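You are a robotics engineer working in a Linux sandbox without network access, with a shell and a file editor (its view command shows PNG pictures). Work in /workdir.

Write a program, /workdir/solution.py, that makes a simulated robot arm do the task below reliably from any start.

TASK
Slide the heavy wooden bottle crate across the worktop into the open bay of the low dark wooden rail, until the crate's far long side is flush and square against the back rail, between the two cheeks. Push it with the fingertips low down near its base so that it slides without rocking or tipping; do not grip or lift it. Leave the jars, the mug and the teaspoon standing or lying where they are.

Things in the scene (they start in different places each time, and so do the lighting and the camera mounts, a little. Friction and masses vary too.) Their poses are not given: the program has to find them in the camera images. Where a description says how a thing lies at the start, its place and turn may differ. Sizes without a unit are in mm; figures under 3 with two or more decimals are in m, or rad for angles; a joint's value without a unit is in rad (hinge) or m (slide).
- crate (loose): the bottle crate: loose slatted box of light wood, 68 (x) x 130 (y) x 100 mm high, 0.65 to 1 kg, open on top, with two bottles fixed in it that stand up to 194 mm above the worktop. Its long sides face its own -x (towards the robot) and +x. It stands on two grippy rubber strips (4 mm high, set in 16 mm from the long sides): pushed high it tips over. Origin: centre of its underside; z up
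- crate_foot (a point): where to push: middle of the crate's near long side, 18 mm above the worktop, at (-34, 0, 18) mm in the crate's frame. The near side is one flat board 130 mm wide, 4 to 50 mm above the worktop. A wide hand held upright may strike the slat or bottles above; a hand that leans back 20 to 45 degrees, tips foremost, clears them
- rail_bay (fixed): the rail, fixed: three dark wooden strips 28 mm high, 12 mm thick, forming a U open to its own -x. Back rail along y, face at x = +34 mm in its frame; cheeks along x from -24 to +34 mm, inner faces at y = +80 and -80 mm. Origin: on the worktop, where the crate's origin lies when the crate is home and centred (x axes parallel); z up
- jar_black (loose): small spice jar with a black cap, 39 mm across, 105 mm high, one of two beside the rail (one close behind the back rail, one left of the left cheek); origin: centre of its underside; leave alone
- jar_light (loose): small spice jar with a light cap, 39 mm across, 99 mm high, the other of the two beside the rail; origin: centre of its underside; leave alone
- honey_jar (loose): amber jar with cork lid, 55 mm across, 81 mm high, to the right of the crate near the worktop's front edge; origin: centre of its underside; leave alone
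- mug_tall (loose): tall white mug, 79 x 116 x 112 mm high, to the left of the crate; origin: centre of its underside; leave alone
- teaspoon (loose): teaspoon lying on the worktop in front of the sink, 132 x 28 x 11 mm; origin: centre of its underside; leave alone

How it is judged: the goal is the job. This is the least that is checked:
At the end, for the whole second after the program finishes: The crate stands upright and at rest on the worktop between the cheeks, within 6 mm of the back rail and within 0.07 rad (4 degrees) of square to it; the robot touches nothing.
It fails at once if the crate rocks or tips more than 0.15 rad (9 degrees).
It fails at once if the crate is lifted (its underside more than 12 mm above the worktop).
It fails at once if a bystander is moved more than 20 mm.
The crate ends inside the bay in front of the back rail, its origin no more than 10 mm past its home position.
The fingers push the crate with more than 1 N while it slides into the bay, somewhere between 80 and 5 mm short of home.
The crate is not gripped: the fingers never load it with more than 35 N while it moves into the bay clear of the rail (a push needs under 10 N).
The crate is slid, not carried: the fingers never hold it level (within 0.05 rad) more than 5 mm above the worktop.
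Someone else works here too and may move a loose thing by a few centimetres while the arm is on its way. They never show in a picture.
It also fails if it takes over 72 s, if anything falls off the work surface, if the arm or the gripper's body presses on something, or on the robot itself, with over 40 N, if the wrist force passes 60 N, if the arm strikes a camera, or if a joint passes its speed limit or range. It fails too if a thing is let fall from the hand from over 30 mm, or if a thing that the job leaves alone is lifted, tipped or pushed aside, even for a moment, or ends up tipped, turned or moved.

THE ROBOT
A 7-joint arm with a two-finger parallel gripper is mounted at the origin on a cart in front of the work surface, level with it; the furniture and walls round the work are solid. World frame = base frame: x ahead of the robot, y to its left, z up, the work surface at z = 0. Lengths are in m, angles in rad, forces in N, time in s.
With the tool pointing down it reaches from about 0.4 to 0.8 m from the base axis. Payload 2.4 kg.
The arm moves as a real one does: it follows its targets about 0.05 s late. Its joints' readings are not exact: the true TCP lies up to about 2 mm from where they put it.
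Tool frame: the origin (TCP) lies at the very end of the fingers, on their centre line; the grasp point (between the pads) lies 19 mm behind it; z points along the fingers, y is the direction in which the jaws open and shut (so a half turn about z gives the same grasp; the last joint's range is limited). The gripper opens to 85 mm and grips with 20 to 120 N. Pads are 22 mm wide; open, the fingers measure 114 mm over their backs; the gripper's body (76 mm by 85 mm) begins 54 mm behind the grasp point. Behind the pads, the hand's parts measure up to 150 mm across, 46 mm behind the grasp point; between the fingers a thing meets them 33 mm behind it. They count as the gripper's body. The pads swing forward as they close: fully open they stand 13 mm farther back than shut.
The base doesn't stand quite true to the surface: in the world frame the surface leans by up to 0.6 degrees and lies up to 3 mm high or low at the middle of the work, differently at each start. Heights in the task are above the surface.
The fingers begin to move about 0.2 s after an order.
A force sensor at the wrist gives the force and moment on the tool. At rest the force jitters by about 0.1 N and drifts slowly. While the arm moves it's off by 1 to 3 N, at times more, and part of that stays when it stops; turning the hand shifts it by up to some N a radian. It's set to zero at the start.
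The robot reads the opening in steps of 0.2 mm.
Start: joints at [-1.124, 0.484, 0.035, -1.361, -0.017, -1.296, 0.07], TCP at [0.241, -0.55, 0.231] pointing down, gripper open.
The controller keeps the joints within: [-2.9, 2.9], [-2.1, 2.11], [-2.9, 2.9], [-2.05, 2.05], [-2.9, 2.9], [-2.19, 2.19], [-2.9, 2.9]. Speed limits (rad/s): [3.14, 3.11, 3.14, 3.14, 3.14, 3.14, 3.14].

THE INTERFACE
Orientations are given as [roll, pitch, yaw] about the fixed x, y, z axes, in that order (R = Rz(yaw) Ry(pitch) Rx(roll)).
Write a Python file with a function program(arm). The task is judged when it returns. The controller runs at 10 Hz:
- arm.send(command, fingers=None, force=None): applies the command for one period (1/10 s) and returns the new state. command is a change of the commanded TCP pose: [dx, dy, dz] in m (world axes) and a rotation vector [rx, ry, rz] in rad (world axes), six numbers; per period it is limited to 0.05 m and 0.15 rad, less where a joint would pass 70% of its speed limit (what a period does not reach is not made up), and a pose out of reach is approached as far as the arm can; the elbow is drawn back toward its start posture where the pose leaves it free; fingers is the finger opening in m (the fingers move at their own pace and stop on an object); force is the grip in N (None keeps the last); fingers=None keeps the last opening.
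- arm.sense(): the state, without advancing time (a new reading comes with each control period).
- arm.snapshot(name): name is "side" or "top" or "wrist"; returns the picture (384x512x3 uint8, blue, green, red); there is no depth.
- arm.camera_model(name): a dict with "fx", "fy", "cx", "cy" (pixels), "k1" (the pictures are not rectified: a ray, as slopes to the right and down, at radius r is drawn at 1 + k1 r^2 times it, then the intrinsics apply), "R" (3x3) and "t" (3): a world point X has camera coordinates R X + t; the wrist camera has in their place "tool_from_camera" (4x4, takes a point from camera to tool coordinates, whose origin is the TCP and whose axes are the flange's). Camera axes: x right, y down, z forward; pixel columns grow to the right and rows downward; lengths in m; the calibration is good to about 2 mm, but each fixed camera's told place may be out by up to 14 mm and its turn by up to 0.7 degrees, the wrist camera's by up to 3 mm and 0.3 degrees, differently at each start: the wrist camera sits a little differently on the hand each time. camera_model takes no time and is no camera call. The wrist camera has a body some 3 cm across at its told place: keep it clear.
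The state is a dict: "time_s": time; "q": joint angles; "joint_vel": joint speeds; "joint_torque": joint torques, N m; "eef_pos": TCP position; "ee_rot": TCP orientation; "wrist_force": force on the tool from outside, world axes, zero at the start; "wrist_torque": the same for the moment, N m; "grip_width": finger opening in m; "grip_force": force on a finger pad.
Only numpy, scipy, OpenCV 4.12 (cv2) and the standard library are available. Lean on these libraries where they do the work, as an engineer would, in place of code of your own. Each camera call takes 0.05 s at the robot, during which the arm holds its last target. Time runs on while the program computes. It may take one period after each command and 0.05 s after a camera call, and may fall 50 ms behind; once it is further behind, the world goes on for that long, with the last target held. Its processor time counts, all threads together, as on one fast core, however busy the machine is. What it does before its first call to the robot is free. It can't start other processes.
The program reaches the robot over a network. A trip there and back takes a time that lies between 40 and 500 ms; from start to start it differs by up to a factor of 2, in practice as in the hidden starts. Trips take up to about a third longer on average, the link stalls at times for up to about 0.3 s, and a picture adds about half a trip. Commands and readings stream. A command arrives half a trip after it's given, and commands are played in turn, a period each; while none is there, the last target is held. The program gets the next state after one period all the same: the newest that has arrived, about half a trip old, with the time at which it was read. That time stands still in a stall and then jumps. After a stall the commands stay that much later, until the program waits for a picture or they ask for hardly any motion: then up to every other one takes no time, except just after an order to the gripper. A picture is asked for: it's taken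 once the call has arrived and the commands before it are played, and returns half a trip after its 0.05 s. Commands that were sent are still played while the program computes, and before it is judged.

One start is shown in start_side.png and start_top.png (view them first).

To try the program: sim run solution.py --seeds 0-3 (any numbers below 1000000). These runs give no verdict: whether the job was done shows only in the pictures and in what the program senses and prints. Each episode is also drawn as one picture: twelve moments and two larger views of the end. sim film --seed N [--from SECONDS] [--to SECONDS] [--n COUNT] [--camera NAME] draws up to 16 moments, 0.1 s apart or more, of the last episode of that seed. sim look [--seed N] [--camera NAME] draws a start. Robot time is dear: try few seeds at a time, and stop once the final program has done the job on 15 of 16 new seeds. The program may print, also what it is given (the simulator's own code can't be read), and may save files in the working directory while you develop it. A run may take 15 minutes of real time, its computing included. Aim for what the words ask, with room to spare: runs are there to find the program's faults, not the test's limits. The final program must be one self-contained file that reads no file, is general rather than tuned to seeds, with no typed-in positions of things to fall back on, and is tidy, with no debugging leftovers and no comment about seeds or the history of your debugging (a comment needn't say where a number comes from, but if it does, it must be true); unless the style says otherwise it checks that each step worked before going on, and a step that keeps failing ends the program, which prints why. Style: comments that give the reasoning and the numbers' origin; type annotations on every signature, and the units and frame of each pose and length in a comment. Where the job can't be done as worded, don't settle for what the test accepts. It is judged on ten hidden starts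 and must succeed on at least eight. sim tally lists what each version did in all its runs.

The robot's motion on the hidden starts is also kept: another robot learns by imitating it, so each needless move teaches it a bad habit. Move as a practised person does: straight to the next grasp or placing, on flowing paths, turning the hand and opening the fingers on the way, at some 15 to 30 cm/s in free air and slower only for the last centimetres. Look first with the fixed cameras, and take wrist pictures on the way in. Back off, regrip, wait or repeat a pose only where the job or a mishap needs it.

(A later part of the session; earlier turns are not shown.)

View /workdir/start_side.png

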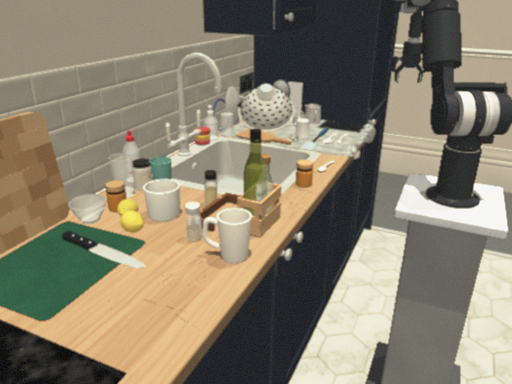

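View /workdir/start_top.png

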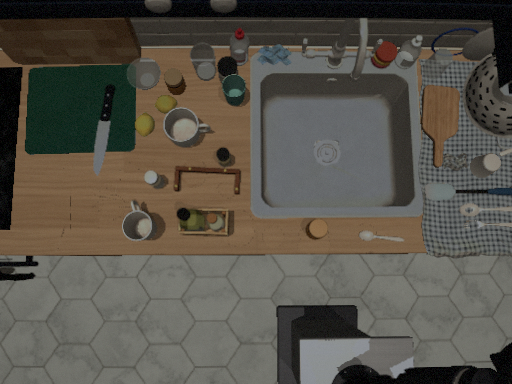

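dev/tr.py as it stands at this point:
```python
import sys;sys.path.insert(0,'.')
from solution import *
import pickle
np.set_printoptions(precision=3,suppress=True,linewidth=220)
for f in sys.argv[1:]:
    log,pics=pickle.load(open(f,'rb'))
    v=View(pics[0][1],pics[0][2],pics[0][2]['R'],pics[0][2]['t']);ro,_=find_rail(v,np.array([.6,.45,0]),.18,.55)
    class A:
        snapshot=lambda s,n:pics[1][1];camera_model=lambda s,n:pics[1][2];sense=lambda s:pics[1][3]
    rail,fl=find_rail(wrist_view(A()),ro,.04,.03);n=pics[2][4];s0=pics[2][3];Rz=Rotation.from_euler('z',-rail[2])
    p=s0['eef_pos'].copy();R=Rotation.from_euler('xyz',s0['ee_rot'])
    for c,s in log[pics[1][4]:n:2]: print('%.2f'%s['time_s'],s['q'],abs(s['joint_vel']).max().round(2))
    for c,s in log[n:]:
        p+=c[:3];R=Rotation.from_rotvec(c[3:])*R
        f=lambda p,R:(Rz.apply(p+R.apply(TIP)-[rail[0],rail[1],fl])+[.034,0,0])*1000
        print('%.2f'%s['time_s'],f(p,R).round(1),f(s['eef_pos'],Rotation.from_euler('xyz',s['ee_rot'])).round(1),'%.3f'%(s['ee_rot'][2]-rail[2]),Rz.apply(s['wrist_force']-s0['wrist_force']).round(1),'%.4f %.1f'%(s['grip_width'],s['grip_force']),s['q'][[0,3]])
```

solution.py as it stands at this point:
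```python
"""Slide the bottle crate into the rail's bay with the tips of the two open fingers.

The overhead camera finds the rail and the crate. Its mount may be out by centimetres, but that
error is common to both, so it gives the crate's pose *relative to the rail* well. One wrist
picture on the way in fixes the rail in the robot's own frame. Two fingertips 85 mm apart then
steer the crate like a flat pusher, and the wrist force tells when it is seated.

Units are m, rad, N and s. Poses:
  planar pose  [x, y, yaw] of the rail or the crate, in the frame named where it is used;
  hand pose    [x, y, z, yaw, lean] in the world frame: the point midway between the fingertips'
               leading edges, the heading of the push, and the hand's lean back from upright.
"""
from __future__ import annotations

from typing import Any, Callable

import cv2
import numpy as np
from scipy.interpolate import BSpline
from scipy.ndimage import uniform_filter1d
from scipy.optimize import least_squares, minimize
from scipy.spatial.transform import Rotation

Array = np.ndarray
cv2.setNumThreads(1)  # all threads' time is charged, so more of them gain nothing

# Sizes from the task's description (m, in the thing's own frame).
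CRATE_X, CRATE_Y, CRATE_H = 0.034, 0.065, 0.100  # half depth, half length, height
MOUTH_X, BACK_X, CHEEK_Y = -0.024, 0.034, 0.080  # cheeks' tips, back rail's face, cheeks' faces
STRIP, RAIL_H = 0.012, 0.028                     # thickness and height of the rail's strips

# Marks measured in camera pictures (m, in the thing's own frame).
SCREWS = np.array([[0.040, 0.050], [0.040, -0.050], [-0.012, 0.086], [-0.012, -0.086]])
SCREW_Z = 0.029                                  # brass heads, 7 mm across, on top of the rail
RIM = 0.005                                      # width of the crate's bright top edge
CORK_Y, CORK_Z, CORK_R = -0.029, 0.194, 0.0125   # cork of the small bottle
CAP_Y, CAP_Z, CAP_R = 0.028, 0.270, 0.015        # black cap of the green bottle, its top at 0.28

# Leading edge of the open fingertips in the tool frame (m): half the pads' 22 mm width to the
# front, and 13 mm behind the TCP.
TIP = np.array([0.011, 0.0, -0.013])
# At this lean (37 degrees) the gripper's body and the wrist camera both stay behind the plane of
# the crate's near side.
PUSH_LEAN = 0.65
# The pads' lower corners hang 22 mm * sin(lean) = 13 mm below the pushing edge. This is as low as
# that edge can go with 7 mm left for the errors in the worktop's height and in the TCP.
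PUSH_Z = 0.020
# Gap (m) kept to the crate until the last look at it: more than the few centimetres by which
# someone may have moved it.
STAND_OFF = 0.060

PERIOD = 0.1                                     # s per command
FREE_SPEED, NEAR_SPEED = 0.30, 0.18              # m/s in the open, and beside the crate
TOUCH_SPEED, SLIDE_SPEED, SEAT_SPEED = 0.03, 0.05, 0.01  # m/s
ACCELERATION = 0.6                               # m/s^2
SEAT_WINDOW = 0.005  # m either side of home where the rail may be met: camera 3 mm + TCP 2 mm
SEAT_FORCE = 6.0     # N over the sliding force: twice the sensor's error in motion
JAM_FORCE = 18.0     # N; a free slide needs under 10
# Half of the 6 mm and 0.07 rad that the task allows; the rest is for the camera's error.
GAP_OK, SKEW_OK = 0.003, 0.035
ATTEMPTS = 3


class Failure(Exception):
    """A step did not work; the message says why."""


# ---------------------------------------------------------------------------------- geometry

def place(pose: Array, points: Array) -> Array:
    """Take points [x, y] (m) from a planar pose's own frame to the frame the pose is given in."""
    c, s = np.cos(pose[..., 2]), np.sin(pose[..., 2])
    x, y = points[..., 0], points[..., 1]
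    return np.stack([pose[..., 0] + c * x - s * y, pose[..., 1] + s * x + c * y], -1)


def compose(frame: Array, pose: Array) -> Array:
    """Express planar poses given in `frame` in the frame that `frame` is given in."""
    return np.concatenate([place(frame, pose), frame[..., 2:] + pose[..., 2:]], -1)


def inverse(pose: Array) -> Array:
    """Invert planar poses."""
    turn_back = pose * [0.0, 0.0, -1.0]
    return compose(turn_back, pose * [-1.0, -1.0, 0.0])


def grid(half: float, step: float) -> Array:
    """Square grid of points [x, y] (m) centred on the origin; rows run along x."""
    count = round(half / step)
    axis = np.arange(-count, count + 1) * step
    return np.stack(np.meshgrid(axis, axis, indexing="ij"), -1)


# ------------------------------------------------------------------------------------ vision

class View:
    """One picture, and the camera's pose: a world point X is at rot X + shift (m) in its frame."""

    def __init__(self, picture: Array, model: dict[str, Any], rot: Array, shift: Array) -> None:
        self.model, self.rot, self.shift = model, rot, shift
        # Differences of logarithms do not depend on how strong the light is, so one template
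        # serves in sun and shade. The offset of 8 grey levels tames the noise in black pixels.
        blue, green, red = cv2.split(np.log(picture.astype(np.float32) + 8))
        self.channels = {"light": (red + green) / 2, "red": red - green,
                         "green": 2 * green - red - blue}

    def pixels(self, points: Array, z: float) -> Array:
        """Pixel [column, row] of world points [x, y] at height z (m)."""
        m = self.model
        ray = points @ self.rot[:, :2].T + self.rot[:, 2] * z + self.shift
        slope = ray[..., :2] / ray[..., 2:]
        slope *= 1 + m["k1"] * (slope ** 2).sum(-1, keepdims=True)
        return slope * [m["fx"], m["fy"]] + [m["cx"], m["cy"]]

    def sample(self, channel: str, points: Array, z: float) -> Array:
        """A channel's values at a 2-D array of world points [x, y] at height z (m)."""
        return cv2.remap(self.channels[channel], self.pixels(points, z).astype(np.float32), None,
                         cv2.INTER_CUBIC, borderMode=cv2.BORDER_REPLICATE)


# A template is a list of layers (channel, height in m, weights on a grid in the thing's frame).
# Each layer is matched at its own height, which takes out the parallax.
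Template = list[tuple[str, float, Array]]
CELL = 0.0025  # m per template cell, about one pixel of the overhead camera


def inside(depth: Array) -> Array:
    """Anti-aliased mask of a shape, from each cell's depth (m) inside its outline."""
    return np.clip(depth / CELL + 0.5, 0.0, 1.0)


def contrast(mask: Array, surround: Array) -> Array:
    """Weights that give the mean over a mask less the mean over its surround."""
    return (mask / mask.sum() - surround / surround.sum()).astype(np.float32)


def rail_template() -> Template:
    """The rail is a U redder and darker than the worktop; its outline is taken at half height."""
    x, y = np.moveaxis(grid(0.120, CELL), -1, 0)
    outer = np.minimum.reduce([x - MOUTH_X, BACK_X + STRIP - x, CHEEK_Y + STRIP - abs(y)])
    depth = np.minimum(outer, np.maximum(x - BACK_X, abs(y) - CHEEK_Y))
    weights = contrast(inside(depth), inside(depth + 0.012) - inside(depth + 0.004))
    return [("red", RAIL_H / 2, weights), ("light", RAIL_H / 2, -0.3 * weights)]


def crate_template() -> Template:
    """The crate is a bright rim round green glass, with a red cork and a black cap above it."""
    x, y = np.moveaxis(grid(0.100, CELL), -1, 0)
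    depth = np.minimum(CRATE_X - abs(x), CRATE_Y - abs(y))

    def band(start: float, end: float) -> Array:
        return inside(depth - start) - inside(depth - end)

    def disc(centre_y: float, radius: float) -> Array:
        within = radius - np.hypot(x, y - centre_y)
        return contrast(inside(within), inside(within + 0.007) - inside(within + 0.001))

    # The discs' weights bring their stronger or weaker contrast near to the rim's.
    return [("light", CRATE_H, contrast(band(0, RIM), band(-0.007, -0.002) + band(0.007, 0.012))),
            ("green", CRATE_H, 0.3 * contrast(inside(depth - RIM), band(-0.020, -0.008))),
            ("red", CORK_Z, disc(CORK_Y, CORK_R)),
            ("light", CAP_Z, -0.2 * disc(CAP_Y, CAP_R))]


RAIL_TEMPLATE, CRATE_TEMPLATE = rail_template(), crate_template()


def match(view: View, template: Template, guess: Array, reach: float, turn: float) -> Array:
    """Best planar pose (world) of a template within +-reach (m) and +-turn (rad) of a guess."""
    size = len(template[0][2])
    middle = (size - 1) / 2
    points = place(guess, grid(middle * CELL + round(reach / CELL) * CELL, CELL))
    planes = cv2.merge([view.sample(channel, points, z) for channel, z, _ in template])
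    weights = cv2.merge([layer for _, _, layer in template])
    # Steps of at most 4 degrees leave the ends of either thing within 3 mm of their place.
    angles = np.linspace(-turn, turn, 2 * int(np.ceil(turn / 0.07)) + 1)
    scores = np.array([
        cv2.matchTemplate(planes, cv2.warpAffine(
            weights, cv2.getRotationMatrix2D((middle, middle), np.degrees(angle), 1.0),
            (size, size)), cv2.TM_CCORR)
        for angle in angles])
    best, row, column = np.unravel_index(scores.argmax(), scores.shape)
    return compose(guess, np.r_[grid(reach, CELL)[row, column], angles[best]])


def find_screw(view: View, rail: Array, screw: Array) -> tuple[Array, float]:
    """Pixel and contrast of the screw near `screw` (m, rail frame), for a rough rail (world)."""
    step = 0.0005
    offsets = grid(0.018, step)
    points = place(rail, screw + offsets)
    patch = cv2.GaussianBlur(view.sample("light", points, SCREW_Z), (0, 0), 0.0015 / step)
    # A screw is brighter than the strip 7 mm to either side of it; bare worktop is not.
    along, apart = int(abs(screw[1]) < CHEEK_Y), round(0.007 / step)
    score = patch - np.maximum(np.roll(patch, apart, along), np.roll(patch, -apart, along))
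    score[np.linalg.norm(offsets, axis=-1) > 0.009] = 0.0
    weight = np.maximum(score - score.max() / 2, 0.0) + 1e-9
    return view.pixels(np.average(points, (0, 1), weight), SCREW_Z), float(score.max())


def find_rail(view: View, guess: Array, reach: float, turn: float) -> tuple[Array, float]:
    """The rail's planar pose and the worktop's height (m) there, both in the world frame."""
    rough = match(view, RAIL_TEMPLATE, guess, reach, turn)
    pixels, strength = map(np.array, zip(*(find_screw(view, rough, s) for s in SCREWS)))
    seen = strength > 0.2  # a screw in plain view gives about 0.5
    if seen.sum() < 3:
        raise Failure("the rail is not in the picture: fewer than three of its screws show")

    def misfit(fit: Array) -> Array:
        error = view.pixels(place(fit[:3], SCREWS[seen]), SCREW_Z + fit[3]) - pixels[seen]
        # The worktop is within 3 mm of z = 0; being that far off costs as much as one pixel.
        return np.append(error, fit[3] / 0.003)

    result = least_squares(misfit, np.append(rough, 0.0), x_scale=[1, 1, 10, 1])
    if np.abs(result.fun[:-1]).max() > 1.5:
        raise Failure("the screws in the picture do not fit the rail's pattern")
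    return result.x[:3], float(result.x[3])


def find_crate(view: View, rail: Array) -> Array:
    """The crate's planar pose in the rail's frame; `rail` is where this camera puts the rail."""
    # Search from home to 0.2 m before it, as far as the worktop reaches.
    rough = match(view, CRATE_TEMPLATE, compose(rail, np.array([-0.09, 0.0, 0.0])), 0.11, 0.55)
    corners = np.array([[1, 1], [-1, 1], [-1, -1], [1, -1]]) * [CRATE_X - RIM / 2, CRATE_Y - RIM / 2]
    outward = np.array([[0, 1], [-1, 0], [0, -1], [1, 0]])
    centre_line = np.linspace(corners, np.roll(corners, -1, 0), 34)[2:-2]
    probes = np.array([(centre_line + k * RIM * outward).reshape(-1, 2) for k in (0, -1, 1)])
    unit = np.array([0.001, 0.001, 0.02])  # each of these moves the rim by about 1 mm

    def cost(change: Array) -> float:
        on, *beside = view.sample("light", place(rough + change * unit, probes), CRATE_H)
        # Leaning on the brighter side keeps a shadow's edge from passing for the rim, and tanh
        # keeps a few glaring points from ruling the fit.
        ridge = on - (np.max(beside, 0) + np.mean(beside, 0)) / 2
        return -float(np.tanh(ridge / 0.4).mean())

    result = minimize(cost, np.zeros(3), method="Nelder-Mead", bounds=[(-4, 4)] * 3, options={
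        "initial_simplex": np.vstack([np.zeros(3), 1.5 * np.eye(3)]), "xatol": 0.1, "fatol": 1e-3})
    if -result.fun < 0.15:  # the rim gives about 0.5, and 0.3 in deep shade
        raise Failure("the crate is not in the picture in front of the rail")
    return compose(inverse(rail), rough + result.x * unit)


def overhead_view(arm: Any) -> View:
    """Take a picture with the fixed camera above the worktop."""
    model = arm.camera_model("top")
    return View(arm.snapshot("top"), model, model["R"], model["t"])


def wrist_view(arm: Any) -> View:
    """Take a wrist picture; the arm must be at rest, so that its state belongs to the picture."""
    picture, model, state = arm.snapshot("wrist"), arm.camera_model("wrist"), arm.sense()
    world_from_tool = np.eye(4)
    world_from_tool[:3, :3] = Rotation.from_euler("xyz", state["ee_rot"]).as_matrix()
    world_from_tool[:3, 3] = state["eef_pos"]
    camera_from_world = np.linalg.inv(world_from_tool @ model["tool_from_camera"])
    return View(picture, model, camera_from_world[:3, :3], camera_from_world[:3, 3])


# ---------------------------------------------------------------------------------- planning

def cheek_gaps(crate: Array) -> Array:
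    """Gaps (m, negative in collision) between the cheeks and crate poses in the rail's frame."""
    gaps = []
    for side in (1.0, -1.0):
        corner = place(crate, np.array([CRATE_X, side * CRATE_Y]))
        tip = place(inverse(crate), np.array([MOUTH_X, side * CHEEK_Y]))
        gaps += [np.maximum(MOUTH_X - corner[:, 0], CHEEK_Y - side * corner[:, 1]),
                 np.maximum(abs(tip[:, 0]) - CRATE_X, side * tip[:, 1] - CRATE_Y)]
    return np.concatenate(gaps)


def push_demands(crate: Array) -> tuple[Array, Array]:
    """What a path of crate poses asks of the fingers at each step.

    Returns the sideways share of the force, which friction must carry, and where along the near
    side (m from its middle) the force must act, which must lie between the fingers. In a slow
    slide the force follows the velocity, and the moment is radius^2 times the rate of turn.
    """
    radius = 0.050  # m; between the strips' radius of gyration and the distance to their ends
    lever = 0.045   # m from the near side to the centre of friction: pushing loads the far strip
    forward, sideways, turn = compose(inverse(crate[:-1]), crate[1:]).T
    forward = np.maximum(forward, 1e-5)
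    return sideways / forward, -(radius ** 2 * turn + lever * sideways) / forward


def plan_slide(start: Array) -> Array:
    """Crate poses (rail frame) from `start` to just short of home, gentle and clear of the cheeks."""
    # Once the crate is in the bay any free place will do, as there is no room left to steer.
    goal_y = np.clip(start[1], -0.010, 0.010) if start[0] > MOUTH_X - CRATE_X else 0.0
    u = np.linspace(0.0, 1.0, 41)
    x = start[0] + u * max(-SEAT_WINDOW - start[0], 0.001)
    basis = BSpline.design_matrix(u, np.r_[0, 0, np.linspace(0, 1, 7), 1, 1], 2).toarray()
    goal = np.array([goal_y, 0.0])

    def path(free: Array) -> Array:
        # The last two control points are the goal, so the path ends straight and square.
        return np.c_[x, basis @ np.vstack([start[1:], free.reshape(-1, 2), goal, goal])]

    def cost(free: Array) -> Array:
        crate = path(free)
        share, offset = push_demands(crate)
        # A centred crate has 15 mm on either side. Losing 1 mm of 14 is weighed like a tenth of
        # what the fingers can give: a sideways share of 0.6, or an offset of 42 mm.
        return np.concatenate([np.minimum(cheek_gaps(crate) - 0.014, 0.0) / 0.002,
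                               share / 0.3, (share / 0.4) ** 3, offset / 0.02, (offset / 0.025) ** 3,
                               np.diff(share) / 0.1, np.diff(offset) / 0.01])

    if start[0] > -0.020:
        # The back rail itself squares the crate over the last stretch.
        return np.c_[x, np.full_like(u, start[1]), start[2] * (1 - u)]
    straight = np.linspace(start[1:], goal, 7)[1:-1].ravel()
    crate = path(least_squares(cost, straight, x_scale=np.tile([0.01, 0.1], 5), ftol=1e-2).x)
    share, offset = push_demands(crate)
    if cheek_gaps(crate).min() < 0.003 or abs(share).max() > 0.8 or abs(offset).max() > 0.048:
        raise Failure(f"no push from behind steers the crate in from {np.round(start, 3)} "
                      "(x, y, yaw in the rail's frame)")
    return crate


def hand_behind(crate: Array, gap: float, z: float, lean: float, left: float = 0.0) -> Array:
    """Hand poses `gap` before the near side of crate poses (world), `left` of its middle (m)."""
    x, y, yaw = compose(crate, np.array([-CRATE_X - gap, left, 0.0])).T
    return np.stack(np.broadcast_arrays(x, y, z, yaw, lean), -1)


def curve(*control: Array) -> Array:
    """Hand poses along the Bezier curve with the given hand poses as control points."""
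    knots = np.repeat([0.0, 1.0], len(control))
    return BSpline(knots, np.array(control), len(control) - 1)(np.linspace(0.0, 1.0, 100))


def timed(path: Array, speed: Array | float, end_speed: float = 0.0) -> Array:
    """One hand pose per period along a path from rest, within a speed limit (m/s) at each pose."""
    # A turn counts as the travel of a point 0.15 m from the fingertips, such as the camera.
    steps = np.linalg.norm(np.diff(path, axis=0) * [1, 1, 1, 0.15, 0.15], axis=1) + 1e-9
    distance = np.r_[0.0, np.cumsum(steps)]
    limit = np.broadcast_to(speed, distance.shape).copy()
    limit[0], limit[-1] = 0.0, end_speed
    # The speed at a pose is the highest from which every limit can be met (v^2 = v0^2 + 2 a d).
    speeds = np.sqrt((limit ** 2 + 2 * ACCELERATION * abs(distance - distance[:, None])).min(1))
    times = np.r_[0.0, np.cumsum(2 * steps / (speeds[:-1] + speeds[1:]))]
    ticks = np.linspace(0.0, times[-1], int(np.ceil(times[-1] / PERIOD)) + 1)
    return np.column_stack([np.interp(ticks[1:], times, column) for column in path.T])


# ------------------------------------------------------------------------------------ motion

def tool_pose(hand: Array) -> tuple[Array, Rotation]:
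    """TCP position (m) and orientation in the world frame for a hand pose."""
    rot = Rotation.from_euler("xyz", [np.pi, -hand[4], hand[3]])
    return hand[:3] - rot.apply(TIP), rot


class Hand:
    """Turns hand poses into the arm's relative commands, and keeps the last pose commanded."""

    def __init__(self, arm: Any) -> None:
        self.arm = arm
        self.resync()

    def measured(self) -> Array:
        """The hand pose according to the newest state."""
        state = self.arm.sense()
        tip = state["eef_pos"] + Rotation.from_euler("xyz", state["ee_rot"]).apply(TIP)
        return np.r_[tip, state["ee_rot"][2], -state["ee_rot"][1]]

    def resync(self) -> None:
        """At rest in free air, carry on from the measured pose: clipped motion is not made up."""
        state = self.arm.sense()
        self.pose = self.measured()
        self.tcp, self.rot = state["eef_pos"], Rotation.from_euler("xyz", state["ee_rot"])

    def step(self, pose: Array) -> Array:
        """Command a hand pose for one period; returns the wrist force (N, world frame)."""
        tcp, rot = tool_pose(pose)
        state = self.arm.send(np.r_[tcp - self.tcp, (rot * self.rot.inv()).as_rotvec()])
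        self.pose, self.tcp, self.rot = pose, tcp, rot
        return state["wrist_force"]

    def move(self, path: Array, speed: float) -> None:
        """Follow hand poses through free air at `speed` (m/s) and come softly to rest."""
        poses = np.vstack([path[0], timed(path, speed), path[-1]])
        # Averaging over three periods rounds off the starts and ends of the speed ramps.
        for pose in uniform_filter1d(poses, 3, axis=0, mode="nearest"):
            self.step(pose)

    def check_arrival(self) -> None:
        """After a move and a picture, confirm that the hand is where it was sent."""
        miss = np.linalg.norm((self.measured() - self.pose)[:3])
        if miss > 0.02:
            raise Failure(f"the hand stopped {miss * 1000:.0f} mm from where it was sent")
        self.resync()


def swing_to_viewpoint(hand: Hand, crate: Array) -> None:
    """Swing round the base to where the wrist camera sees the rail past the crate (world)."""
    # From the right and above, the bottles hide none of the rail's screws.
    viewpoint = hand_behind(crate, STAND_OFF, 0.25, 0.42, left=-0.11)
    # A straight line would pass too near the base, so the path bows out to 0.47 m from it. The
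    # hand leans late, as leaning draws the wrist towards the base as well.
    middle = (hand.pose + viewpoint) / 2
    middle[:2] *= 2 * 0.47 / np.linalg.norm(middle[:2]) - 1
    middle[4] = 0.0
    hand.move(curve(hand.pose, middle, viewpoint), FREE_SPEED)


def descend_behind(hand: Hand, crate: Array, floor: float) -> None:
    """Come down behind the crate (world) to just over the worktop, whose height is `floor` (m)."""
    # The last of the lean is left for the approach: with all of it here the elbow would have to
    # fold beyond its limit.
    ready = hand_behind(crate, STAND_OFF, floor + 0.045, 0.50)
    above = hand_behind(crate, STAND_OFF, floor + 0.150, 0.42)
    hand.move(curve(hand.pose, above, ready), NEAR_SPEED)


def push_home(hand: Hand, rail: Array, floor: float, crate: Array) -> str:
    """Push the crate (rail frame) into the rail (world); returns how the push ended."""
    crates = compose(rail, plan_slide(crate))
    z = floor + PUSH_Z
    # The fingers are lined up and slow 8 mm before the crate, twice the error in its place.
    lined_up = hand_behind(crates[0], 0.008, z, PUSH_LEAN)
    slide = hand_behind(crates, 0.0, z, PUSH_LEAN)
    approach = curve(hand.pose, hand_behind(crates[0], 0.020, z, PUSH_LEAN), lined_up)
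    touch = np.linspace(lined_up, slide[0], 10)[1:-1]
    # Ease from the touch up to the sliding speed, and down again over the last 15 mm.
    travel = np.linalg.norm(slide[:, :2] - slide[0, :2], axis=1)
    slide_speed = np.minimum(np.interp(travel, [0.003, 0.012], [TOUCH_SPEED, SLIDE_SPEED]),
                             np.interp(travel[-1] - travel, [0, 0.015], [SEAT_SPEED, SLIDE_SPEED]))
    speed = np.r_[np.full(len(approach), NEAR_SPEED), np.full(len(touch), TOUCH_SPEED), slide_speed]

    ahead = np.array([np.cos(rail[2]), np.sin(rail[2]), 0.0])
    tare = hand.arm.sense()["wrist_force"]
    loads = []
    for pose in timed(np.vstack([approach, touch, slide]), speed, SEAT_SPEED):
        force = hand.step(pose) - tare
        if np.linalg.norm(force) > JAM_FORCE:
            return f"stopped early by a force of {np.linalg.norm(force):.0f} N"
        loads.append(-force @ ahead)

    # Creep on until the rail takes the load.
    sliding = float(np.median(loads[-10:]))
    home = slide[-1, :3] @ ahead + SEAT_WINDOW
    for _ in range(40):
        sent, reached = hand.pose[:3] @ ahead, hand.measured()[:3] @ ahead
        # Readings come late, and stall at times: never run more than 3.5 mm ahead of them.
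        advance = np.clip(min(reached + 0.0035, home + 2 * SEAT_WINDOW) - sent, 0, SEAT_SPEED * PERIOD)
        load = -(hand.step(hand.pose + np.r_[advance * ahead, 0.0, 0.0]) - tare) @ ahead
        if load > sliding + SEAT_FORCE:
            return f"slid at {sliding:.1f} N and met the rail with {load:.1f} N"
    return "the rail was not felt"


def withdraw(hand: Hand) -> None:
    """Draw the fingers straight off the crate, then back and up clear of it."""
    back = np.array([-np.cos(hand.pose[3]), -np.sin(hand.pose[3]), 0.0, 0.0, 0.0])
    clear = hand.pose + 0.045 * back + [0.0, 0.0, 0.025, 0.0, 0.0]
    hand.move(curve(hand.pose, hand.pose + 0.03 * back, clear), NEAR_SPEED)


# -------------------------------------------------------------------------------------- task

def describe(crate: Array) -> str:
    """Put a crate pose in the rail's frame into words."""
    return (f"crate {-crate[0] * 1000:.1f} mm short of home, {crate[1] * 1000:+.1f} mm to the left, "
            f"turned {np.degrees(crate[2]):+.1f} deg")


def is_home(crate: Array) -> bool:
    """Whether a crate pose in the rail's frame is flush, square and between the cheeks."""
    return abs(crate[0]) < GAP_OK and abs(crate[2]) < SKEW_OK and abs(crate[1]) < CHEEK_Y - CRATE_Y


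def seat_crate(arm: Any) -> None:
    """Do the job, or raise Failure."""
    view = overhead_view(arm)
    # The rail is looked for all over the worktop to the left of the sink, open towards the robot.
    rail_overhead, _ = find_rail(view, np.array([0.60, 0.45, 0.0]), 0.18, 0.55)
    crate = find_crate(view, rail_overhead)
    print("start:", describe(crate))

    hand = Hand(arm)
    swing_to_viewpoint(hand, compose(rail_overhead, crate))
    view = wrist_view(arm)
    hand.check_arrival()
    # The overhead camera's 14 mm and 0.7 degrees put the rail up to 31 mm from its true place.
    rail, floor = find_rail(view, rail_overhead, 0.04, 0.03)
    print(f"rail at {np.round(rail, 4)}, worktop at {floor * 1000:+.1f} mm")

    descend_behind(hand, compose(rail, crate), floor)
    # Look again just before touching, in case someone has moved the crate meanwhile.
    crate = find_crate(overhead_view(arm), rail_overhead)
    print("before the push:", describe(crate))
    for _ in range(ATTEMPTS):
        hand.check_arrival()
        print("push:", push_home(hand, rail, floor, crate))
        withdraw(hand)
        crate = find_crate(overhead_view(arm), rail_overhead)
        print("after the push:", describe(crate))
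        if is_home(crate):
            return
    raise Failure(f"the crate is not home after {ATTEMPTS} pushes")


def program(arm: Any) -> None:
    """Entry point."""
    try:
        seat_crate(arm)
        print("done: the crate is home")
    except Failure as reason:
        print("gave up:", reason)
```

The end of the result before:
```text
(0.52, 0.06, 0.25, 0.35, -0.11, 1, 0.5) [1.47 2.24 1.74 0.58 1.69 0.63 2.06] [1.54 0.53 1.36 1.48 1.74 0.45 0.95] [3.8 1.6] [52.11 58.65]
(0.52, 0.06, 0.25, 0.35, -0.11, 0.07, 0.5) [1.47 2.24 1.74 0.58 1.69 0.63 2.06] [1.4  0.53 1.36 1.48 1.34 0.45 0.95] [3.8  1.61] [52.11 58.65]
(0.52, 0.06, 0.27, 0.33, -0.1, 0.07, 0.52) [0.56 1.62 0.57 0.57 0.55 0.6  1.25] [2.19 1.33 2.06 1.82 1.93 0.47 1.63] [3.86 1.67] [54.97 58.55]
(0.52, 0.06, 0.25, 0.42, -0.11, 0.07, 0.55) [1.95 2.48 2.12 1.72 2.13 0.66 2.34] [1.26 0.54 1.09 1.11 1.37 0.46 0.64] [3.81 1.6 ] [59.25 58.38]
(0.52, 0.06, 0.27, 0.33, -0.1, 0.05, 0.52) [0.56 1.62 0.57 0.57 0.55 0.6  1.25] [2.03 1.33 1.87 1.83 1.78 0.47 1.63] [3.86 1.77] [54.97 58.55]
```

```bash
cd /workdir; sed -i 's/d<.455/d<.49/; s/^for par in \[.*/for par in [(.52,.06,.25,.35,-.11,.06,.52),(.52,.06,.27,.33,-.10,.06,.52),(.52,.06,.25,.42,-.11,.06,.55),(.5,.06,.25,.42,-.11,.045,.55)]:/' dev/emu3.py; OMP_NUM_THREADS=1 python3 dev/emu3.py
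```

```text
(0.52, 0.06, 0.25, 0.35, -0.11, 0.06, 0.52) [1.47 2.01 1.69 0.58 1.65 0.63 2.03] [1.26 0.68 1.24 1.38 1.18 0.46 1.02] [3.87 1.66] [54.97 58.55]
(0.52, 0.06, 0.27, 0.33, -0.1, 0.06, 0.52) [0.56 1.64 0.57 0.57 0.55 0.6  1.25] [1.36 1.34 1.41 1.31 1.38 0.47 1.47] [3.86 1.77] [54.97 58.55]
(0.52, 0.06, 0.25, 0.42, -0.11, 0.06, 0.55) [1.92 2.08 1.93 1.73 1.89 0.66 2.03] [1.1  0.54 1.09 1.11 1.28 0.46 0.62] [3.96 1.61] [59.25 58.38]
(0.5, 0.06, 0.25, 0.42, -0.11, 0.045, 0.55) [1.7  1.82 1.72 1.67 1.65 0.67 1.83] [0.9  0.54 0.92 0.98 1.14 0.46 0.62] [4.07 1.67] [59.25 58.38]
```

```bash
cd /workdir; python3 - <<'E'
s=open('solution.py').read()
s=s.replace("hand_behind(crate, STAND_OFF, 0.25, 0.42, left=-0.11)","hand_behind(crate, STAND_OFF, 0.28, 0.38, left=-0.10)")
s=s.replace("bows out to 0.47 m","bows out to 0.52 m").replace("2 * 0.47 /","2 * 0.52 /")
s=s.replace("floor + 0.045, 0.50)","floor + 0.045, 0.52)").replace("floor + 0.150, 0.42)","floor + 0.140, 0.48, left=-0.03)")
s=s.replace("0.03, 0.05, 0.01  #","0.03, 0.05, 0.007  #").replace("SEAT_FORCE = 6.0","SEAT_FORCE = 4.0").replace("reached + 0.0035","reached + 0.0025")
s=s.replace("""    sliding = float(np.median(loads[-10:]))
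""","").replace("""        sent, reached =""","""        sliding = float(np.median(loads[-5:]))
        sent, reached =""").replace("""with {load:.1f} N"
""","""with {load:.1f} N, at {(reached - home) * 1000:+.1f} mm"
        loads.append(load)
""")
open('solution.py','w').write(s)
r=open('dev/rec.txt').read()
r=r.replace("r.snapshot('wrist')\n","""r.snapshot('wrist')
    if TOUCH:
        h=Hand(arm);g=h.pose.copy();g[2]=.020;g[:2]+=.02*np.array([np.cos(g[3]),np.sin(g[3])]);h.move(curve(h.pose,g),.1)
        for i in range(4): f0=h.step(h.pose)
        for i in range(25):
            f=h.step(h.pose-[0,0,.0007,0,0])-f0
            if f[2]>3: print('touch: tip z %.1f'%(h.measured()[2]*1000));break
        h.step(h.pose+[0,0,.004,0,0])
""")
open('dev/rec.txt','w').write(r)
E
(cat solution.py; echo TOUCH=1; cat dev/rec.txt) > dev/run.py; sim run dev/run.py --seeds 2,3,17,20,22,23
```

```text
seed 2: ran (18.58 s, 0.24 s of it while the program computed)
  peaks (forces smoothed over 0.04 s; joint_speed as a share of its limit): {'wrist_N': 20.19, 'joint_speed': 0.2}
  printed:
    start: crate 108.0 mm short of home, +13.4 mm to the left, turned -10.5 deg
    rail at [ 0.5756  0.3945 -0.0725], worktop at -1.0 mm
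    before the push: crate 107.9 mm short of home, +13.6 mm to the left, turned -10.4 deg
    push: slid at 1.8 N and met the rail with 6.7 N, at +3.1 mm
    after the push: crate 0.7 mm short of home, -0.7 mm to the left, turned +0.2 deg
    done: the crate is home
    touch: tip z 10.2
    data/r_297808.pkl
seed 3: ran (18.62 s, 0.27 s of it while the program computed)
  peaks (forces smoothed over 0.04 s; joint_speed as a share of its limit): {'wrist_N': 25.63, 'joint_speed': 0.4}
  printed:
    start: crate 122.8 mm short of home, -2.1 mm to the left, turned -8.1 deg
    rail at [0.5906 0.3999 0.1292], worktop at -0.5 mm
    before the push: crate 122.8 mm short of home, -2.1 mm to the left, turned -7.9 deg
    push: slid at 4.8 N and met the rail with 9.4 N, at +2.3 mm
    after the push: crate 0.3 mm short of home, -2.8 mm to the left, turned -0.3 deg
    done: the crate is home
    touch: tip z 7.5
    data/r_278810.pkl
seed 17: ran (17.49 s, 0.26 s of it while the program computed)
  peaks (forces smoothed over 0.04 s; joint_speed as a share of its limit): {'wrist_N': 25.32, 'joint_speed': 0.39}
  printed:
    start: crate 118.2 mm short of home, -7.9 mm to the left, turned +3.1 deg
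    rail at [0.6176 0.3705 0.0375], worktop at +1.0 mm
    before the push: crate 118.0 mm short of home, -7.9 mm to the left, turned +2.7 deg
    push: slid at 4.8 N and met the rail with 9.2 N, at -1.4 mm
    after the push: crate -0.3 mm short of home, -0.7 mm to the left, turned -0.2 deg
    done: the crate is home
    touch: tip z 11.9
    data/r_300321.pkl
seed 20: ran (24.42 s, 0.32 s of it while the program computed)
  peaks (forces smoothed over 0.04 s; joint_speed as a share of its limit): {'wrist_N': 25.19, 'joint_speed': 0.71}
  printed:
    start: crate 113.8 mm short of home, -26.1 mm to the left, turned +10.5 deg
    rail at [0.5574 0.3998 0.1069], worktop at -1.1 mm
    before the push: crate 113.7 mm short of home, -25.8 mm to the left, turned +11.0 deg
    push: the rail was not felt
    after the push: crate 17.9 mm short of home, -1.3 mm to the left, turned +0.8 deg
    push: slid at 4.0 N and met the rail with 9.0 N, at +2.9 mm
    after the push: crate 0.7 mm short of home, -1.9 mm to the left, turned +0.7 deg
    done: the crate is home
    touch: tip z 10.1
    data/r_258639.pkl
seed 22: ran (19.13 s, 0.23 s of it while the program computed)
  peaks (forces smoothed over 0.04 s; joint_speed as a share of its limit): {'wrist_N': 23.62, 'joint_speed': 0.47}
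  printed:
    start: crate 111.6 mm short of home, +30.5 mm to the left, turned +8.3 deg
    rail at [0.5805 0.4174 0.1603], worktop at -2.1 mm
    before the push: crate 111.6 mm short of home, +30.5 mm to the left, turned +8.2 deg
    push: slid at 3.7 N and met the rail with 11.2 N, at +3.2 mm
    after the push: crate -0.1 mm short of home, -1.9 mm to the left, turned +0.1 deg
    done: the crate is home
    touch: tip z 8.3
    data/r_272465.pkl
seed 23: ran (17.92 s, 0.26 s of it while the program computed)
  peaks (forces smoothed over 0.04 s; joint_speed as a share of its limit): {'wrist_N': 25.56, 'joint_speed': 0.19}
  printed:
    start: crate 105.4 mm short of home, +22.2 mm to the left, turned -7.5 deg
    rail at [ 0.5491  0.4582 -0.0595], worktop at +0.2 mm
    before the push: crate 105.5 mm short of home, +22.2 mm to the left, turned -7.4 deg
    push: slid at 7.4 N and met the rail with 14.1 N, at +1.7 mm
    after the push: crate 0.3 mm short of home, -3.1 mm to the left, turned +0.7 deg
    done: the crate is home
    touch: tip z 11.8
    data/r_240806.pkl
seed 2 drawn, picture: /workdir/pics/film_14_2.png
seed 3 drawn, picture: /workdir/pics/film_14_3.png
seed 17 drawn, picture: /workdir/pics/film_14_17.png
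seed 20 drawn, picture: /workdir/pics/film_14_20.png
seed 22 drawn, picture: /workdir/pics/film_14_22.png
seed 23 drawn, picture: /workdir/pics/film_14_23.png
6 run
```

```bash
cd /workdir; python3 dev/tr.py data/r_258639.pkl | head -60; python3 dev/tr.py data/r_240806.pkl | tail -62
```

View /workdir/pics/film_14_20.png

```text
4.50 [ 0.994 -0.079 -0.243 -2.047 -0.247 -0.841  0.591] 0.0
4.70 [ 1.011 -0.075 -0.259 -2.047 -0.251 -0.836  0.598] 0.37
4.90 [ 1.189 -0.037 -0.411 -2.047 -0.271 -0.797  0.645] 1.54
5.10 [ 1.552  0.078 -0.744 -2.047 -0.23  -0.693  0.681] 1.67
5.30 [ 1.764  0.277 -0.98  -2.047  0.016 -0.566  0.542] 1.51
5.50 [ 1.794  0.457 -1.044 -2.047  0.32  -0.482  0.327] 1.44
5.70 [ 1.788  0.593 -1.052 -2.047  0.593 -0.429  0.131] 1.26
5.90 [ 1.772  0.701 -1.036 -2.047  0.827 -0.386 -0.036] 1.06
6.10 [ 1.749  0.781 -0.992 -2.047  1.022 -0.338 -0.173] 0.84
6.30 [ 1.719  0.826 -0.932 -2.047  1.156 -0.286 -0.272] 0.45
6.83 [-168.9  -43.9   43.7] [-171.4  -44.2   44.9] 0.182 [-0.1  0.2 -0. ] 0.0853 0.0 [ 1.7   -2.048]
6.93 [-162.   -42.4   39.3] [-171.3  -43.9   44.7] 0.185 [-0.7  0.1  0.2] 0.0853 0.0 [ 1.699 -2.048]
7.03 [-150.3  -39.8   32.2] [-168.5  -43.2   43.1] 0.187 [-1.6  0.5  1.5] 0.0853 0.0 [ 1.688 -2.048]
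7.13 [-136.3  -36.9   24.8] [-161.   -41.6   38.6] 0.197 [-0.9 -0.2  0.7] 0.0853 0.0 [ 1.65  -2.048]
7.23 [-125.7  -34.7   20.8] [-152.6  -38.9   30.2] 0.189 [ 2.9  0.  -0.7] 0.0853 0.0 [ 1.576 -2.047]
7.33 [-120.   -33.5   20. ] [-147.9  -39.4   23.8] 0.176 [-1.6  2.1 -2.1] 0.0853 0.0 [ 1.579 -2.039]
7.43 [-117.1  -33.    20. ] [-135.3  -42.1   20.3] 0.172 [ 1.5  0.3 -1.2] 0.0853 0.0 [ 1.56  -2.029]
7.53 [-114.1  -32.4   20. ] [-130.4  -39.5   18.8] 0.182 [ 0.4  0.1 -1.4] 0.0853 0.0 [ 1.558 -2.017]
7.63 [-111.5  -31.9   20. ] [-126.5  -38.4   19.8] 0.185 [ 0.6 -0.4 -1.3] 0.0853 0.0 [ 1.558 -2.008]
7.73 [-108.8  -31.3   20. ] [-124.5  -35.9   20.2] 0.188 [-0.2  0.5 -0.6] 0.0853 0.0 [ 1.558 -2.001]
7.83 [-105.6  -30.5   20. ] [-121.9  -34.8   20.4] 0.196 [ 0.1  1.1 -0.5] 0.0853 0.0 [ 1.556 -1.996]
7.93 [-101.6  -29.3   20. ] [-118.7  -34.9   20.4] 0.204 [-0.6  0.2 -0.7] 0.0853 0.0 [ 1.552 -1.992]
8.03 [-97.1 -27.6  20. ] [-115.2  -34.6   20.3] 0.214 [-0.1  0.4 -0.6] 0.0853 0.0 [ 1.546 -1.986]
8.13 [-92.5 -25.7  20. ] [-111.1  -33.4   20.2] 0.224 [ 0.2  0.3 -0.4] 0.0853 0.0 [ 1.537 -1.979]
8.23 [-88.  -23.7  20. ] [-106.4  -32.3   20.2] 0.228 [-4.7 -1.3 -0.1] 0.0853 2.0 [ 1.526 -1.969]
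8.33 [-83.4 -21.7  20. ] [-101.2  -30.8   20.9] 0.233 [-2.2 -0.9 -1. ] 0.0853 1.0 [ 1.516 -1.958]
8.43 [-79.  -19.7  20. ] [-96.9 -28.3  20.7] 0.233 [-2.2 -0.9 -2.4] 0.0853 1.0 [ 1.506 -1.945]
8.53 [-74.6 -17.8  20. ] [-92.6 -25.9  20.4] 0.230 [-2.7 -0.9 -2.1] 0.0853 1.2 [ 1.497 -1.932]
8.63 [-70.4 -16.   20. ] [-88.2 -23.7  20.4] 0.222 [-2.5 -0.4 -2. ] 0.0853 1.1 [ 1.49  -1.918]
8.73 [-66.3 -14.2  20. ] [-84.  -21.7  20.4] 0.211 [-2.5 -0.9 -2.1] 0.0853 1.1 [ 1.487 -1.903]
8.83 [-62.2 -12.5  20. ] [-79.7 -19.9  20.4] 0.198 [-2.9  0.1 -0.4] 0.0853 1.2 [ 1.487 -1.888]
8.93 [-58.3 -10.9  20. ] [-75.6 -18.   19.9] 0.182 [-5.2 -0.1  3.1] 0.0853 2.1 [ 1.491 -1.872]
9.03 [-54.3  -9.4  20. ] [-71.3 -16.4  19.9] 0.166 [-3.5 -0.3  2. ] 0.0853 1.8 [ 1.5   -1.855]
9.13 [-50.3  -8.   20. ] [-67.3 -14.9  19.9] 0.150 [-3.6 -0.7  2.1] 0.0853 1.9 [ 1.511 -1.839]
9.23 [-46.2  -6.7  20. ] [-63.3 -13.5  19.9] 0.133 [-4.   0.1  2.4] 0.0853 2.0 [ 1.52  -1.822]
9.33 [-42.   -5.5  20. ] [-59.2 -12.1  19.8] 0.116 [-4.4  0.   3.6] 0.0853 2.0 [ 1.527 -1.806]
9.43 [-37.7  -4.4  20. ] [-55.1 -10.7  19.8] 0.100 [-4.5 -0.2  3.7] 0.0853 2.0 [ 1.532 -1.79 ]
9.53 [-33.3  -3.4  20. ] [-50.9  -9.5  19.8] 0.084 [-3.9 -0.5  3.5] 0.0853 2.0 [ 1.533 -1.775]
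9.63 [-29.   -2.5  20. ] [-46.7  -8.2  19.8] 0.069 [-4.2  0.   2.7] 0.0853 1.9 [ 1.533 -1.76 ]
9.73 [-24.5  -1.7  20. ] [-42.9  -6.6  19.8] 0.055 [-4.1  0.1  3.3] 0.0853 1.9 [ 1.532 -1.746]
9.83 [-20.1  -1.   20. ] [-38.6  -5.5  19.9] 0.041 [-3.5  1.2  0.6] 0.0853 1.6 [ 1.529 -1.732]
9.93 [-16.   -0.5  20. ] [-34.1  -4.9  20.1] 0.027 [-2.2  1.6 -2.4] 0.0853 1.1 [ 1.524 -1.718]
10.03 [-12.8  -0.2  20. ] [-29.5  -4.5  20.3] 0.015 [-1.8  1.3 -1.9] 0.0853 1.0 [ 1.518 -1.705]
10.13 [-10.3  -0.1  20. ] [-25.8  -4.1  19.9] 0.006 [-3.5  1.9  0.7] 0.0853 1.6 [ 1.511 -1.695]
10.23 [-8.5  0.  20. ] [-22.2  -4.2  19.7] 0.002 [-3.4  1.4  2.1] 0.0853 1.8 [ 1.502 -1.689]
10.33 [-7.1  0.  20. ] [-19.8  -4.2  19.8] -0.001 [-3.1  1.3  2.2] 0.0853 1.8 [ 1.493 -1.686]
10.43 [-6.   0.1 20. ] [-18.   -4.2  19.8] -0.003 [-3.5  1.6  2.6] 0.0853 1.8 [ 1.484 -1.685]
10.53 [-5.   0.1 20. ] [-16.7  -4.1  19.8] -0.003 [-3.4  0.7  1. ] 0.0853 1.7 [ 1.477 -1.685]
10.63 [-5.   0.1 20. ] [-15.4  -3.6  19.8] -0.004 [-3.1  0.7  0.1] 0.0853 1.4 [ 1.469 -1.685]
10.73 [-5.   0.1 20. ] [-14.2  -3.2  19.9] -0.004 [-2.1  0.6 -0.4] 0.0853 1.2 [ 1.463 -1.685]
10.83 [-5.   0.1 20. ] [-14.   -3.2  19.9] -0.004 [-2.4  1.1 -0.4] 0.0853 1.1 [ 1.458 -1.688]
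10.93 [-5.   0.1 20. ] [-14.1  -3.2  20. ] -0.004 [-1.2  1.7 -1.3] 0.0853 0.5 [ 1.454 -1.692]
11.03 [-5.   0.1 20. ] [-14.1  -3.3  20.2] -0.004 [-0.7  1.6 -1.2] 0.0853 0.3 [ 1.45  -1.696]
11.13 [-5.   0.1 20. ] [-14.2  -3.7  20.4] -0.005 [-0.8  1.6 -0.8] 0.0853 0.1 [ 1.446 -1.7  ]
11.23 [-5.   0.1 20. ] [-14.2  -4.   20.5] -0.005 [-0.6  1.5 -0.6] 0.0853 0.0 [ 1.443 -1.704]
11.33 [-5.   0.1 20. ] [-14.3  -4.2  20.5] -0.006 [-0.5  1.5 -0.4] 0.0853 0.0 [ 1.44  -1.707]
11.43 [-5.   0.1 20. ] [-14.5  -4.2  20.4] -0.006 [-0.3  1.2 -0.5] 0.0853 0.0 [ 1.436 -1.711]
11.53 [-5.   0.1 20. ] [-14.5  -4.3  20.4] -0.006 [-0.4  1.3 -0.6] 0.0853 0.0 [ 1.433 -1.714]
11.63 [-5.   0.1 20. ] [-14.6  -4.3  20.3] -0.006 [-0.2  1.5 -0.7] 0.0853 0.0 [ 1.431 -1.717]
11.73 [-5.   0.1 20. ] [-14.6  -4.3  20.3] -0.006 [-0.2  1.5 -0.6] 0.0853 0.0 [ 1.428 -1.72 ]
6.36 [ 1.065  0.451  0.204 -1.838 -0.708 -0.93   1.89 ] 0.38
6.56 [ 1.112  0.529  0.16  -1.821 -0.754 -0.887  1.954] 0.39
6.76 [ 1.157  0.608  0.116 -1.799 -0.793 -0.844  2.013] 0.4
6.96 [ 1.195  0.679  0.076 -1.775 -0.819 -0.808  2.058] 0.29
7.50 [-161.7   34.1   43.7] [-164.    34.4   45.1] -0.131 [ 0.1  0.2 -0. ] 0.0853 0.0 [ 1.229 -1.756]
7.60 [-155.    33.2   39.5] [-164.1   34.4   45.1] -0.131 [ 0.2 -0.1  0. ] 0.0853 0.0 [ 1.229 -1.756]
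7.71 [-143.6   31.7   32.7] [-162.6   34.8   44. ] -0.133 [-0.3  0.6  0.6] 0.0853 0.0 [ 1.238 -1.754]
7.80 [-129.6   29.7   25.2] [-155.8   33.9   40.7] -0.134 [-0.6  0.2  0.3] 0.0853 0.0 [ 1.255 -1.751]
7.90 [-118.8   28.3   21. ] [-144.7   32.1   33.8] -0.133 [-1.5 -0.7  0.2] 0.0853 0.0 [ 1.277 -1.747]
8.00 [-112.6   27.5   20. ] [-131.2   29.7   25.7] -0.130 [ 0.3  1.1 -0. ] 0.0853 0.0 [ 1.298 -1.741]
8.10 [-109.7   27.1   20. ] [-119.9   27.1   19.7] -0.127 [ 0.2  0.5 -1.4] 0.0853 0.0 [ 1.309 -1.734]
8.20 [-106.7   26.7   20. ] [-113.5   26.4   18.3] -0.128 [ 0.   1.1 -0.2] 0.0853 0.0 [ 1.31  -1.728]
8.31 [-104.1   26.3   20. ] [-110.3   27.8   19.9] -0.127 [-0.6  0.8  0.2] 0.0853 0.0 [ 1.31  -1.724]
8.40 [-101.6   25.9   20. ] [-107.7   27.7   20.6] -0.129 [-0.2  0.4  0.1] 0.0853 0.0 [ 1.31 -1.72]
8.50 [-98.8  25.4  20. ] [-104.9   26.9   20.5] -0.134 [0.8 0.8 0.1] 0.0853 0.0 [ 1.31  -1.714]
8.61 [-95.4  24.6  20. ] [-103.    27.6   20.1] -0.145 [-3.6  0.5  3.6] 0.0853 1.7 [ 1.31  -1.704]
8.70 [-91.4  23.5  20. ] [-101.1   28.    20. ] -0.156 [-6.2  1.9  5. ] 0.0853 2.9 [ 1.309 -1.693]
8.80 [-87.2  22.2  20. ] [-98.1  27.7  20. ] -0.169 [-6.2  1.6  5. ] 0.0853 3.0 [ 1.307 -1.682]
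8.90 [-82.8  20.6  20. ] [-94.2  26.9  20. ] -0.183 [-5.2  2.4  5.5] 0.0853 2.9 [ 1.303 -1.67 ]
9.00 [-78.2  19.   20. ] [-89.9  25.7  20.1] -0.197 [-4.6  2.5  4.9] 0.0853 2.9 [ 1.298 -1.659]
9.10 [-73.7  17.2  20. ] [-85.4  24.2  20.1] -0.206 [-4.9  2.3  6.1] 0.0853 3.0 [ 1.294 -1.65 ]
9.20 [-69.3  15.5  20. ] [-80.7  22.   20.1] -0.210 [-4.5  2.8  4.5] 0.0853 2.6 [ 1.29  -1.646]
9.30 [-65.1  13.8  20. ] [-75.9  20.1  20.2] -0.208 [-4.1  1.   3.3] 0.0853 2.3 [ 1.287 -1.646]
9.40 [-61.   12.2  20. ] [-71.2  18.5  20.1] -0.202 [-4.7  2.2  4. ] 0.0853 2.7 [ 1.284 -1.648]
9.50 [-57.   10.7  20. ] [-66.7  16.2  20.1] -0.190 [-5.8  2.1  5. ] 0.0853 2.8 [ 1.282 -1.655]
9.60 [-53.1   9.2  20. ] [-62.4  14.4  20.1] -0.176 [-6.2  2.6  6. ] 0.0853 3.1 [ 1.281 -1.661]
9.70 [-49.2   7.8  20. ] [-58.4  12.8  20. ] -0.159 [-7.5  2.7  7.9] 0.0853 3.5 [ 1.28  -1.669]
9.80 [-45.2   6.5  20. ] [-54.6  11.3  19.7] -0.142 [-6.6  1.9  7.4] 0.0853 3.4 [ 1.28  -1.677]
9.90 [-41.    5.4  20. ] [-50.7   9.8  19.6] -0.125 [-7.5  1.6  7.6] 0.0853 3.4 [ 1.279 -1.684]
10.01 [-36.8   4.3  20. ] [-46.3   8.3  19.7] -0.108 [-5.8  1.5  4.2] 0.0853 2.8 [ 1.278 -1.691]
10.10 [-32.6   3.3  20. ] [-42.5   7.   19.9] -0.094 [-3.7  1.8  1.7] 0.0853 2.1 [ 1.276 -1.697]
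10.20 [-28.3   2.5  20. ] [-38.    5.5  19.9] -0.078 [-4.7  1.6  2.6] 0.0853 2.2 [ 1.274 -1.702]
10.30 [-23.9   1.7  20. ] [-33.4   4.   19.9] -0.063 [-5.1  0.9  2.1] 0.0853 2.3 [ 1.271 -1.706]
10.40 [-19.5   1.   20. ] [-28.9   2.8  19.9] -0.049 [-5.1  1.7  2.6] 0.0853 2.3 [ 1.269 -1.709]
10.50 [-15.7   0.5  20. ] [-24.4   1.7  19.9] -0.035 [-5.6  1.7  3.4] 0.0853 2.4 [ 1.266 -1.711]
10.60 [-12.6   0.3  20. ] [-20.    0.9  19.8] -0.022 [-5.2  1.1  3. ] 0.0853 2.4 [ 1.262 -1.712]
10.70 [-10.2   0.1  20. ] [-16.1  -0.   19.7] -0.010 [-6.9  1.5  6.2] 0.0853 2.8 [ 1.26  -1.712]
10.80 [-8.4  0.1 20. ] [-13.2  -0.7  19.6] -0.003 [-7.5  1.5  5.9] 0.0853 3.1 [ 1.258 -1.711]
10.91 [-7.  0. 20.] [-10.5  -1.   19.7] 0.000 [-6.9  0.8  5.8] 0.0853 3.1 [ 1.257 -1.708]
11.01 [-6.  0. 20.] [-8.7 -1.1 19.6] 0.002 [-7.   1.1  6.3] 0.0853 3.1 [ 1.256 -1.704]
11.10 [-5. -0. 20.] [-7.2 -1.2 19.7] 0.002 [-7.4  0.9  6. ] 0.0853 3.1 [ 1.256 -1.702]
11.20 [-4.7 -0.  20. ] [-5.6 -1.5 19.7] 0.001 [-7.   1.5  6.3] 0.0853 3.1 [ 1.257 -1.699]
11.30 [-4. -0. 20.] [-4.4 -1.7 19.7] 0.001 [-7.1  1.8  6.6] 0.0853 3.1 [ 1.257 -1.696]
11.41 [-3.3 -0.  20. ] [-3.9 -1.8 19.7] 0.001 [-7.5  1.7  6.5] 0.0853 3.2 [ 1.26  -1.694]
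11.50 [-2.6 -0.  20. ] [-3.4 -1.8 19.7] 0.001 [-7.2  1.2  6.7] 0.0853 3.2 [ 1.262 -1.692]
11.60 [-1.9 -0.  20. ] [-2.6 -1.9 19.7] 0.001 [-7.2  1.   6.7] 0.0853 3.1 [ 1.264 -1.689]
11.70 [-1.2 -0.  20. ] [-1.9 -2.  19.7] 0.001 [-7.2  1.4  6.5] 0.0853 3.2 [ 1.265 -1.687]
11.81 [-0.5 -0.  20. ] [-1.1 -2.  19.7] 0.001 [-6.9  1.4  6.8] 0.0853 3.2 [ 1.267 -1.684]
11.90 [ 0.2 -0.  20. ] [-0.4 -2.1 19.7] 0.001 [-7.1  1.   6.7] 0.0853 3.2 [ 1.268 -1.682]
12.01 [ 0.9 -0.  20. ] [ 0.4 -2.1 19.7] 0.001 [-7.4  1.   6.5] 0.0853 3.2 [ 1.27 -1.68]
12.10 [ 1.6 -0.  20. ] [ 1.  -2.2 19.7] 0.001 [-7.3  1.3  6.5] 0.0853 3.2 [ 1.271 -1.678]
12.20 [ 2.3 -0.  20. ] [ 1.7 -2.2 19.7] 0.001 [-8.9  0.7  7.2] 0.0853 3.9 [ 1.273 -1.675]
12.30 [ 3. -0. 20.] [ 1.9 -2.2 19.6] 0.001 [-14.   -1.3  10.8] 0.0853 6.4 [ 1.274 -1.674]
12.40 [ 2.3 -0.  20. ] [ 2.  -2.2 19.6] 0.002 [-18.   -3.   13.7] 0.0853 8.5 [ 1.276 -1.672]
12.50 [-0.7 -0.  20.2] [ 2.2 -2.2 19.5] 0.002 [-21.6  -4.6  16. ] 0.0853 10.4 [ 1.279 -1.67 ]
12.60 [-7.2 -0.  21.3] [ 2.  -2.2 19.6] 0.002 [-12.5  -2.    9.6] 0.0853 5.9 [ 1.282 -1.67 ]
12.70 [-17.1  -0.   24.6] [ 1.2 -2.3 20.1] -0.001 [-0.2  0.6  0.1] 0.0853 0.0 [ 1.288 -1.67 ]
12.80 [-27.5  -0.   30.4] [-4.1 -2.9 20.3] -0.002 [0.  0.5 0.3] 0.0853 0.0 [ 1.304 -1.677]
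12.90 [-35.6  -0.   37. ] [-14.9  -2.3  22.2] 0.000 [-0.8  0.5  0.1] 0.0853 0.0 [ 1.328 -1.691]
13.00 [-39.9  -0.   42. ] [-26.6  -1.2  28.3] 0.001 [-1.4  0.8  0.7] 0.0853 0.0 [ 1.354 -1.706]
13.11 [-41.6  -0.   44.4] [-36.4   0.3  36.6] 0.001 [-1.4  1.1 -0.5] 0.0853 0.0 [ 1.376 -1.718]
13.20 [-42.  -0.  45.] [-40.7   1.   42. ] 0.000 [-1.7  0.5  0.8] 0.0853 0.0 [ 1.386 -1.722]
```

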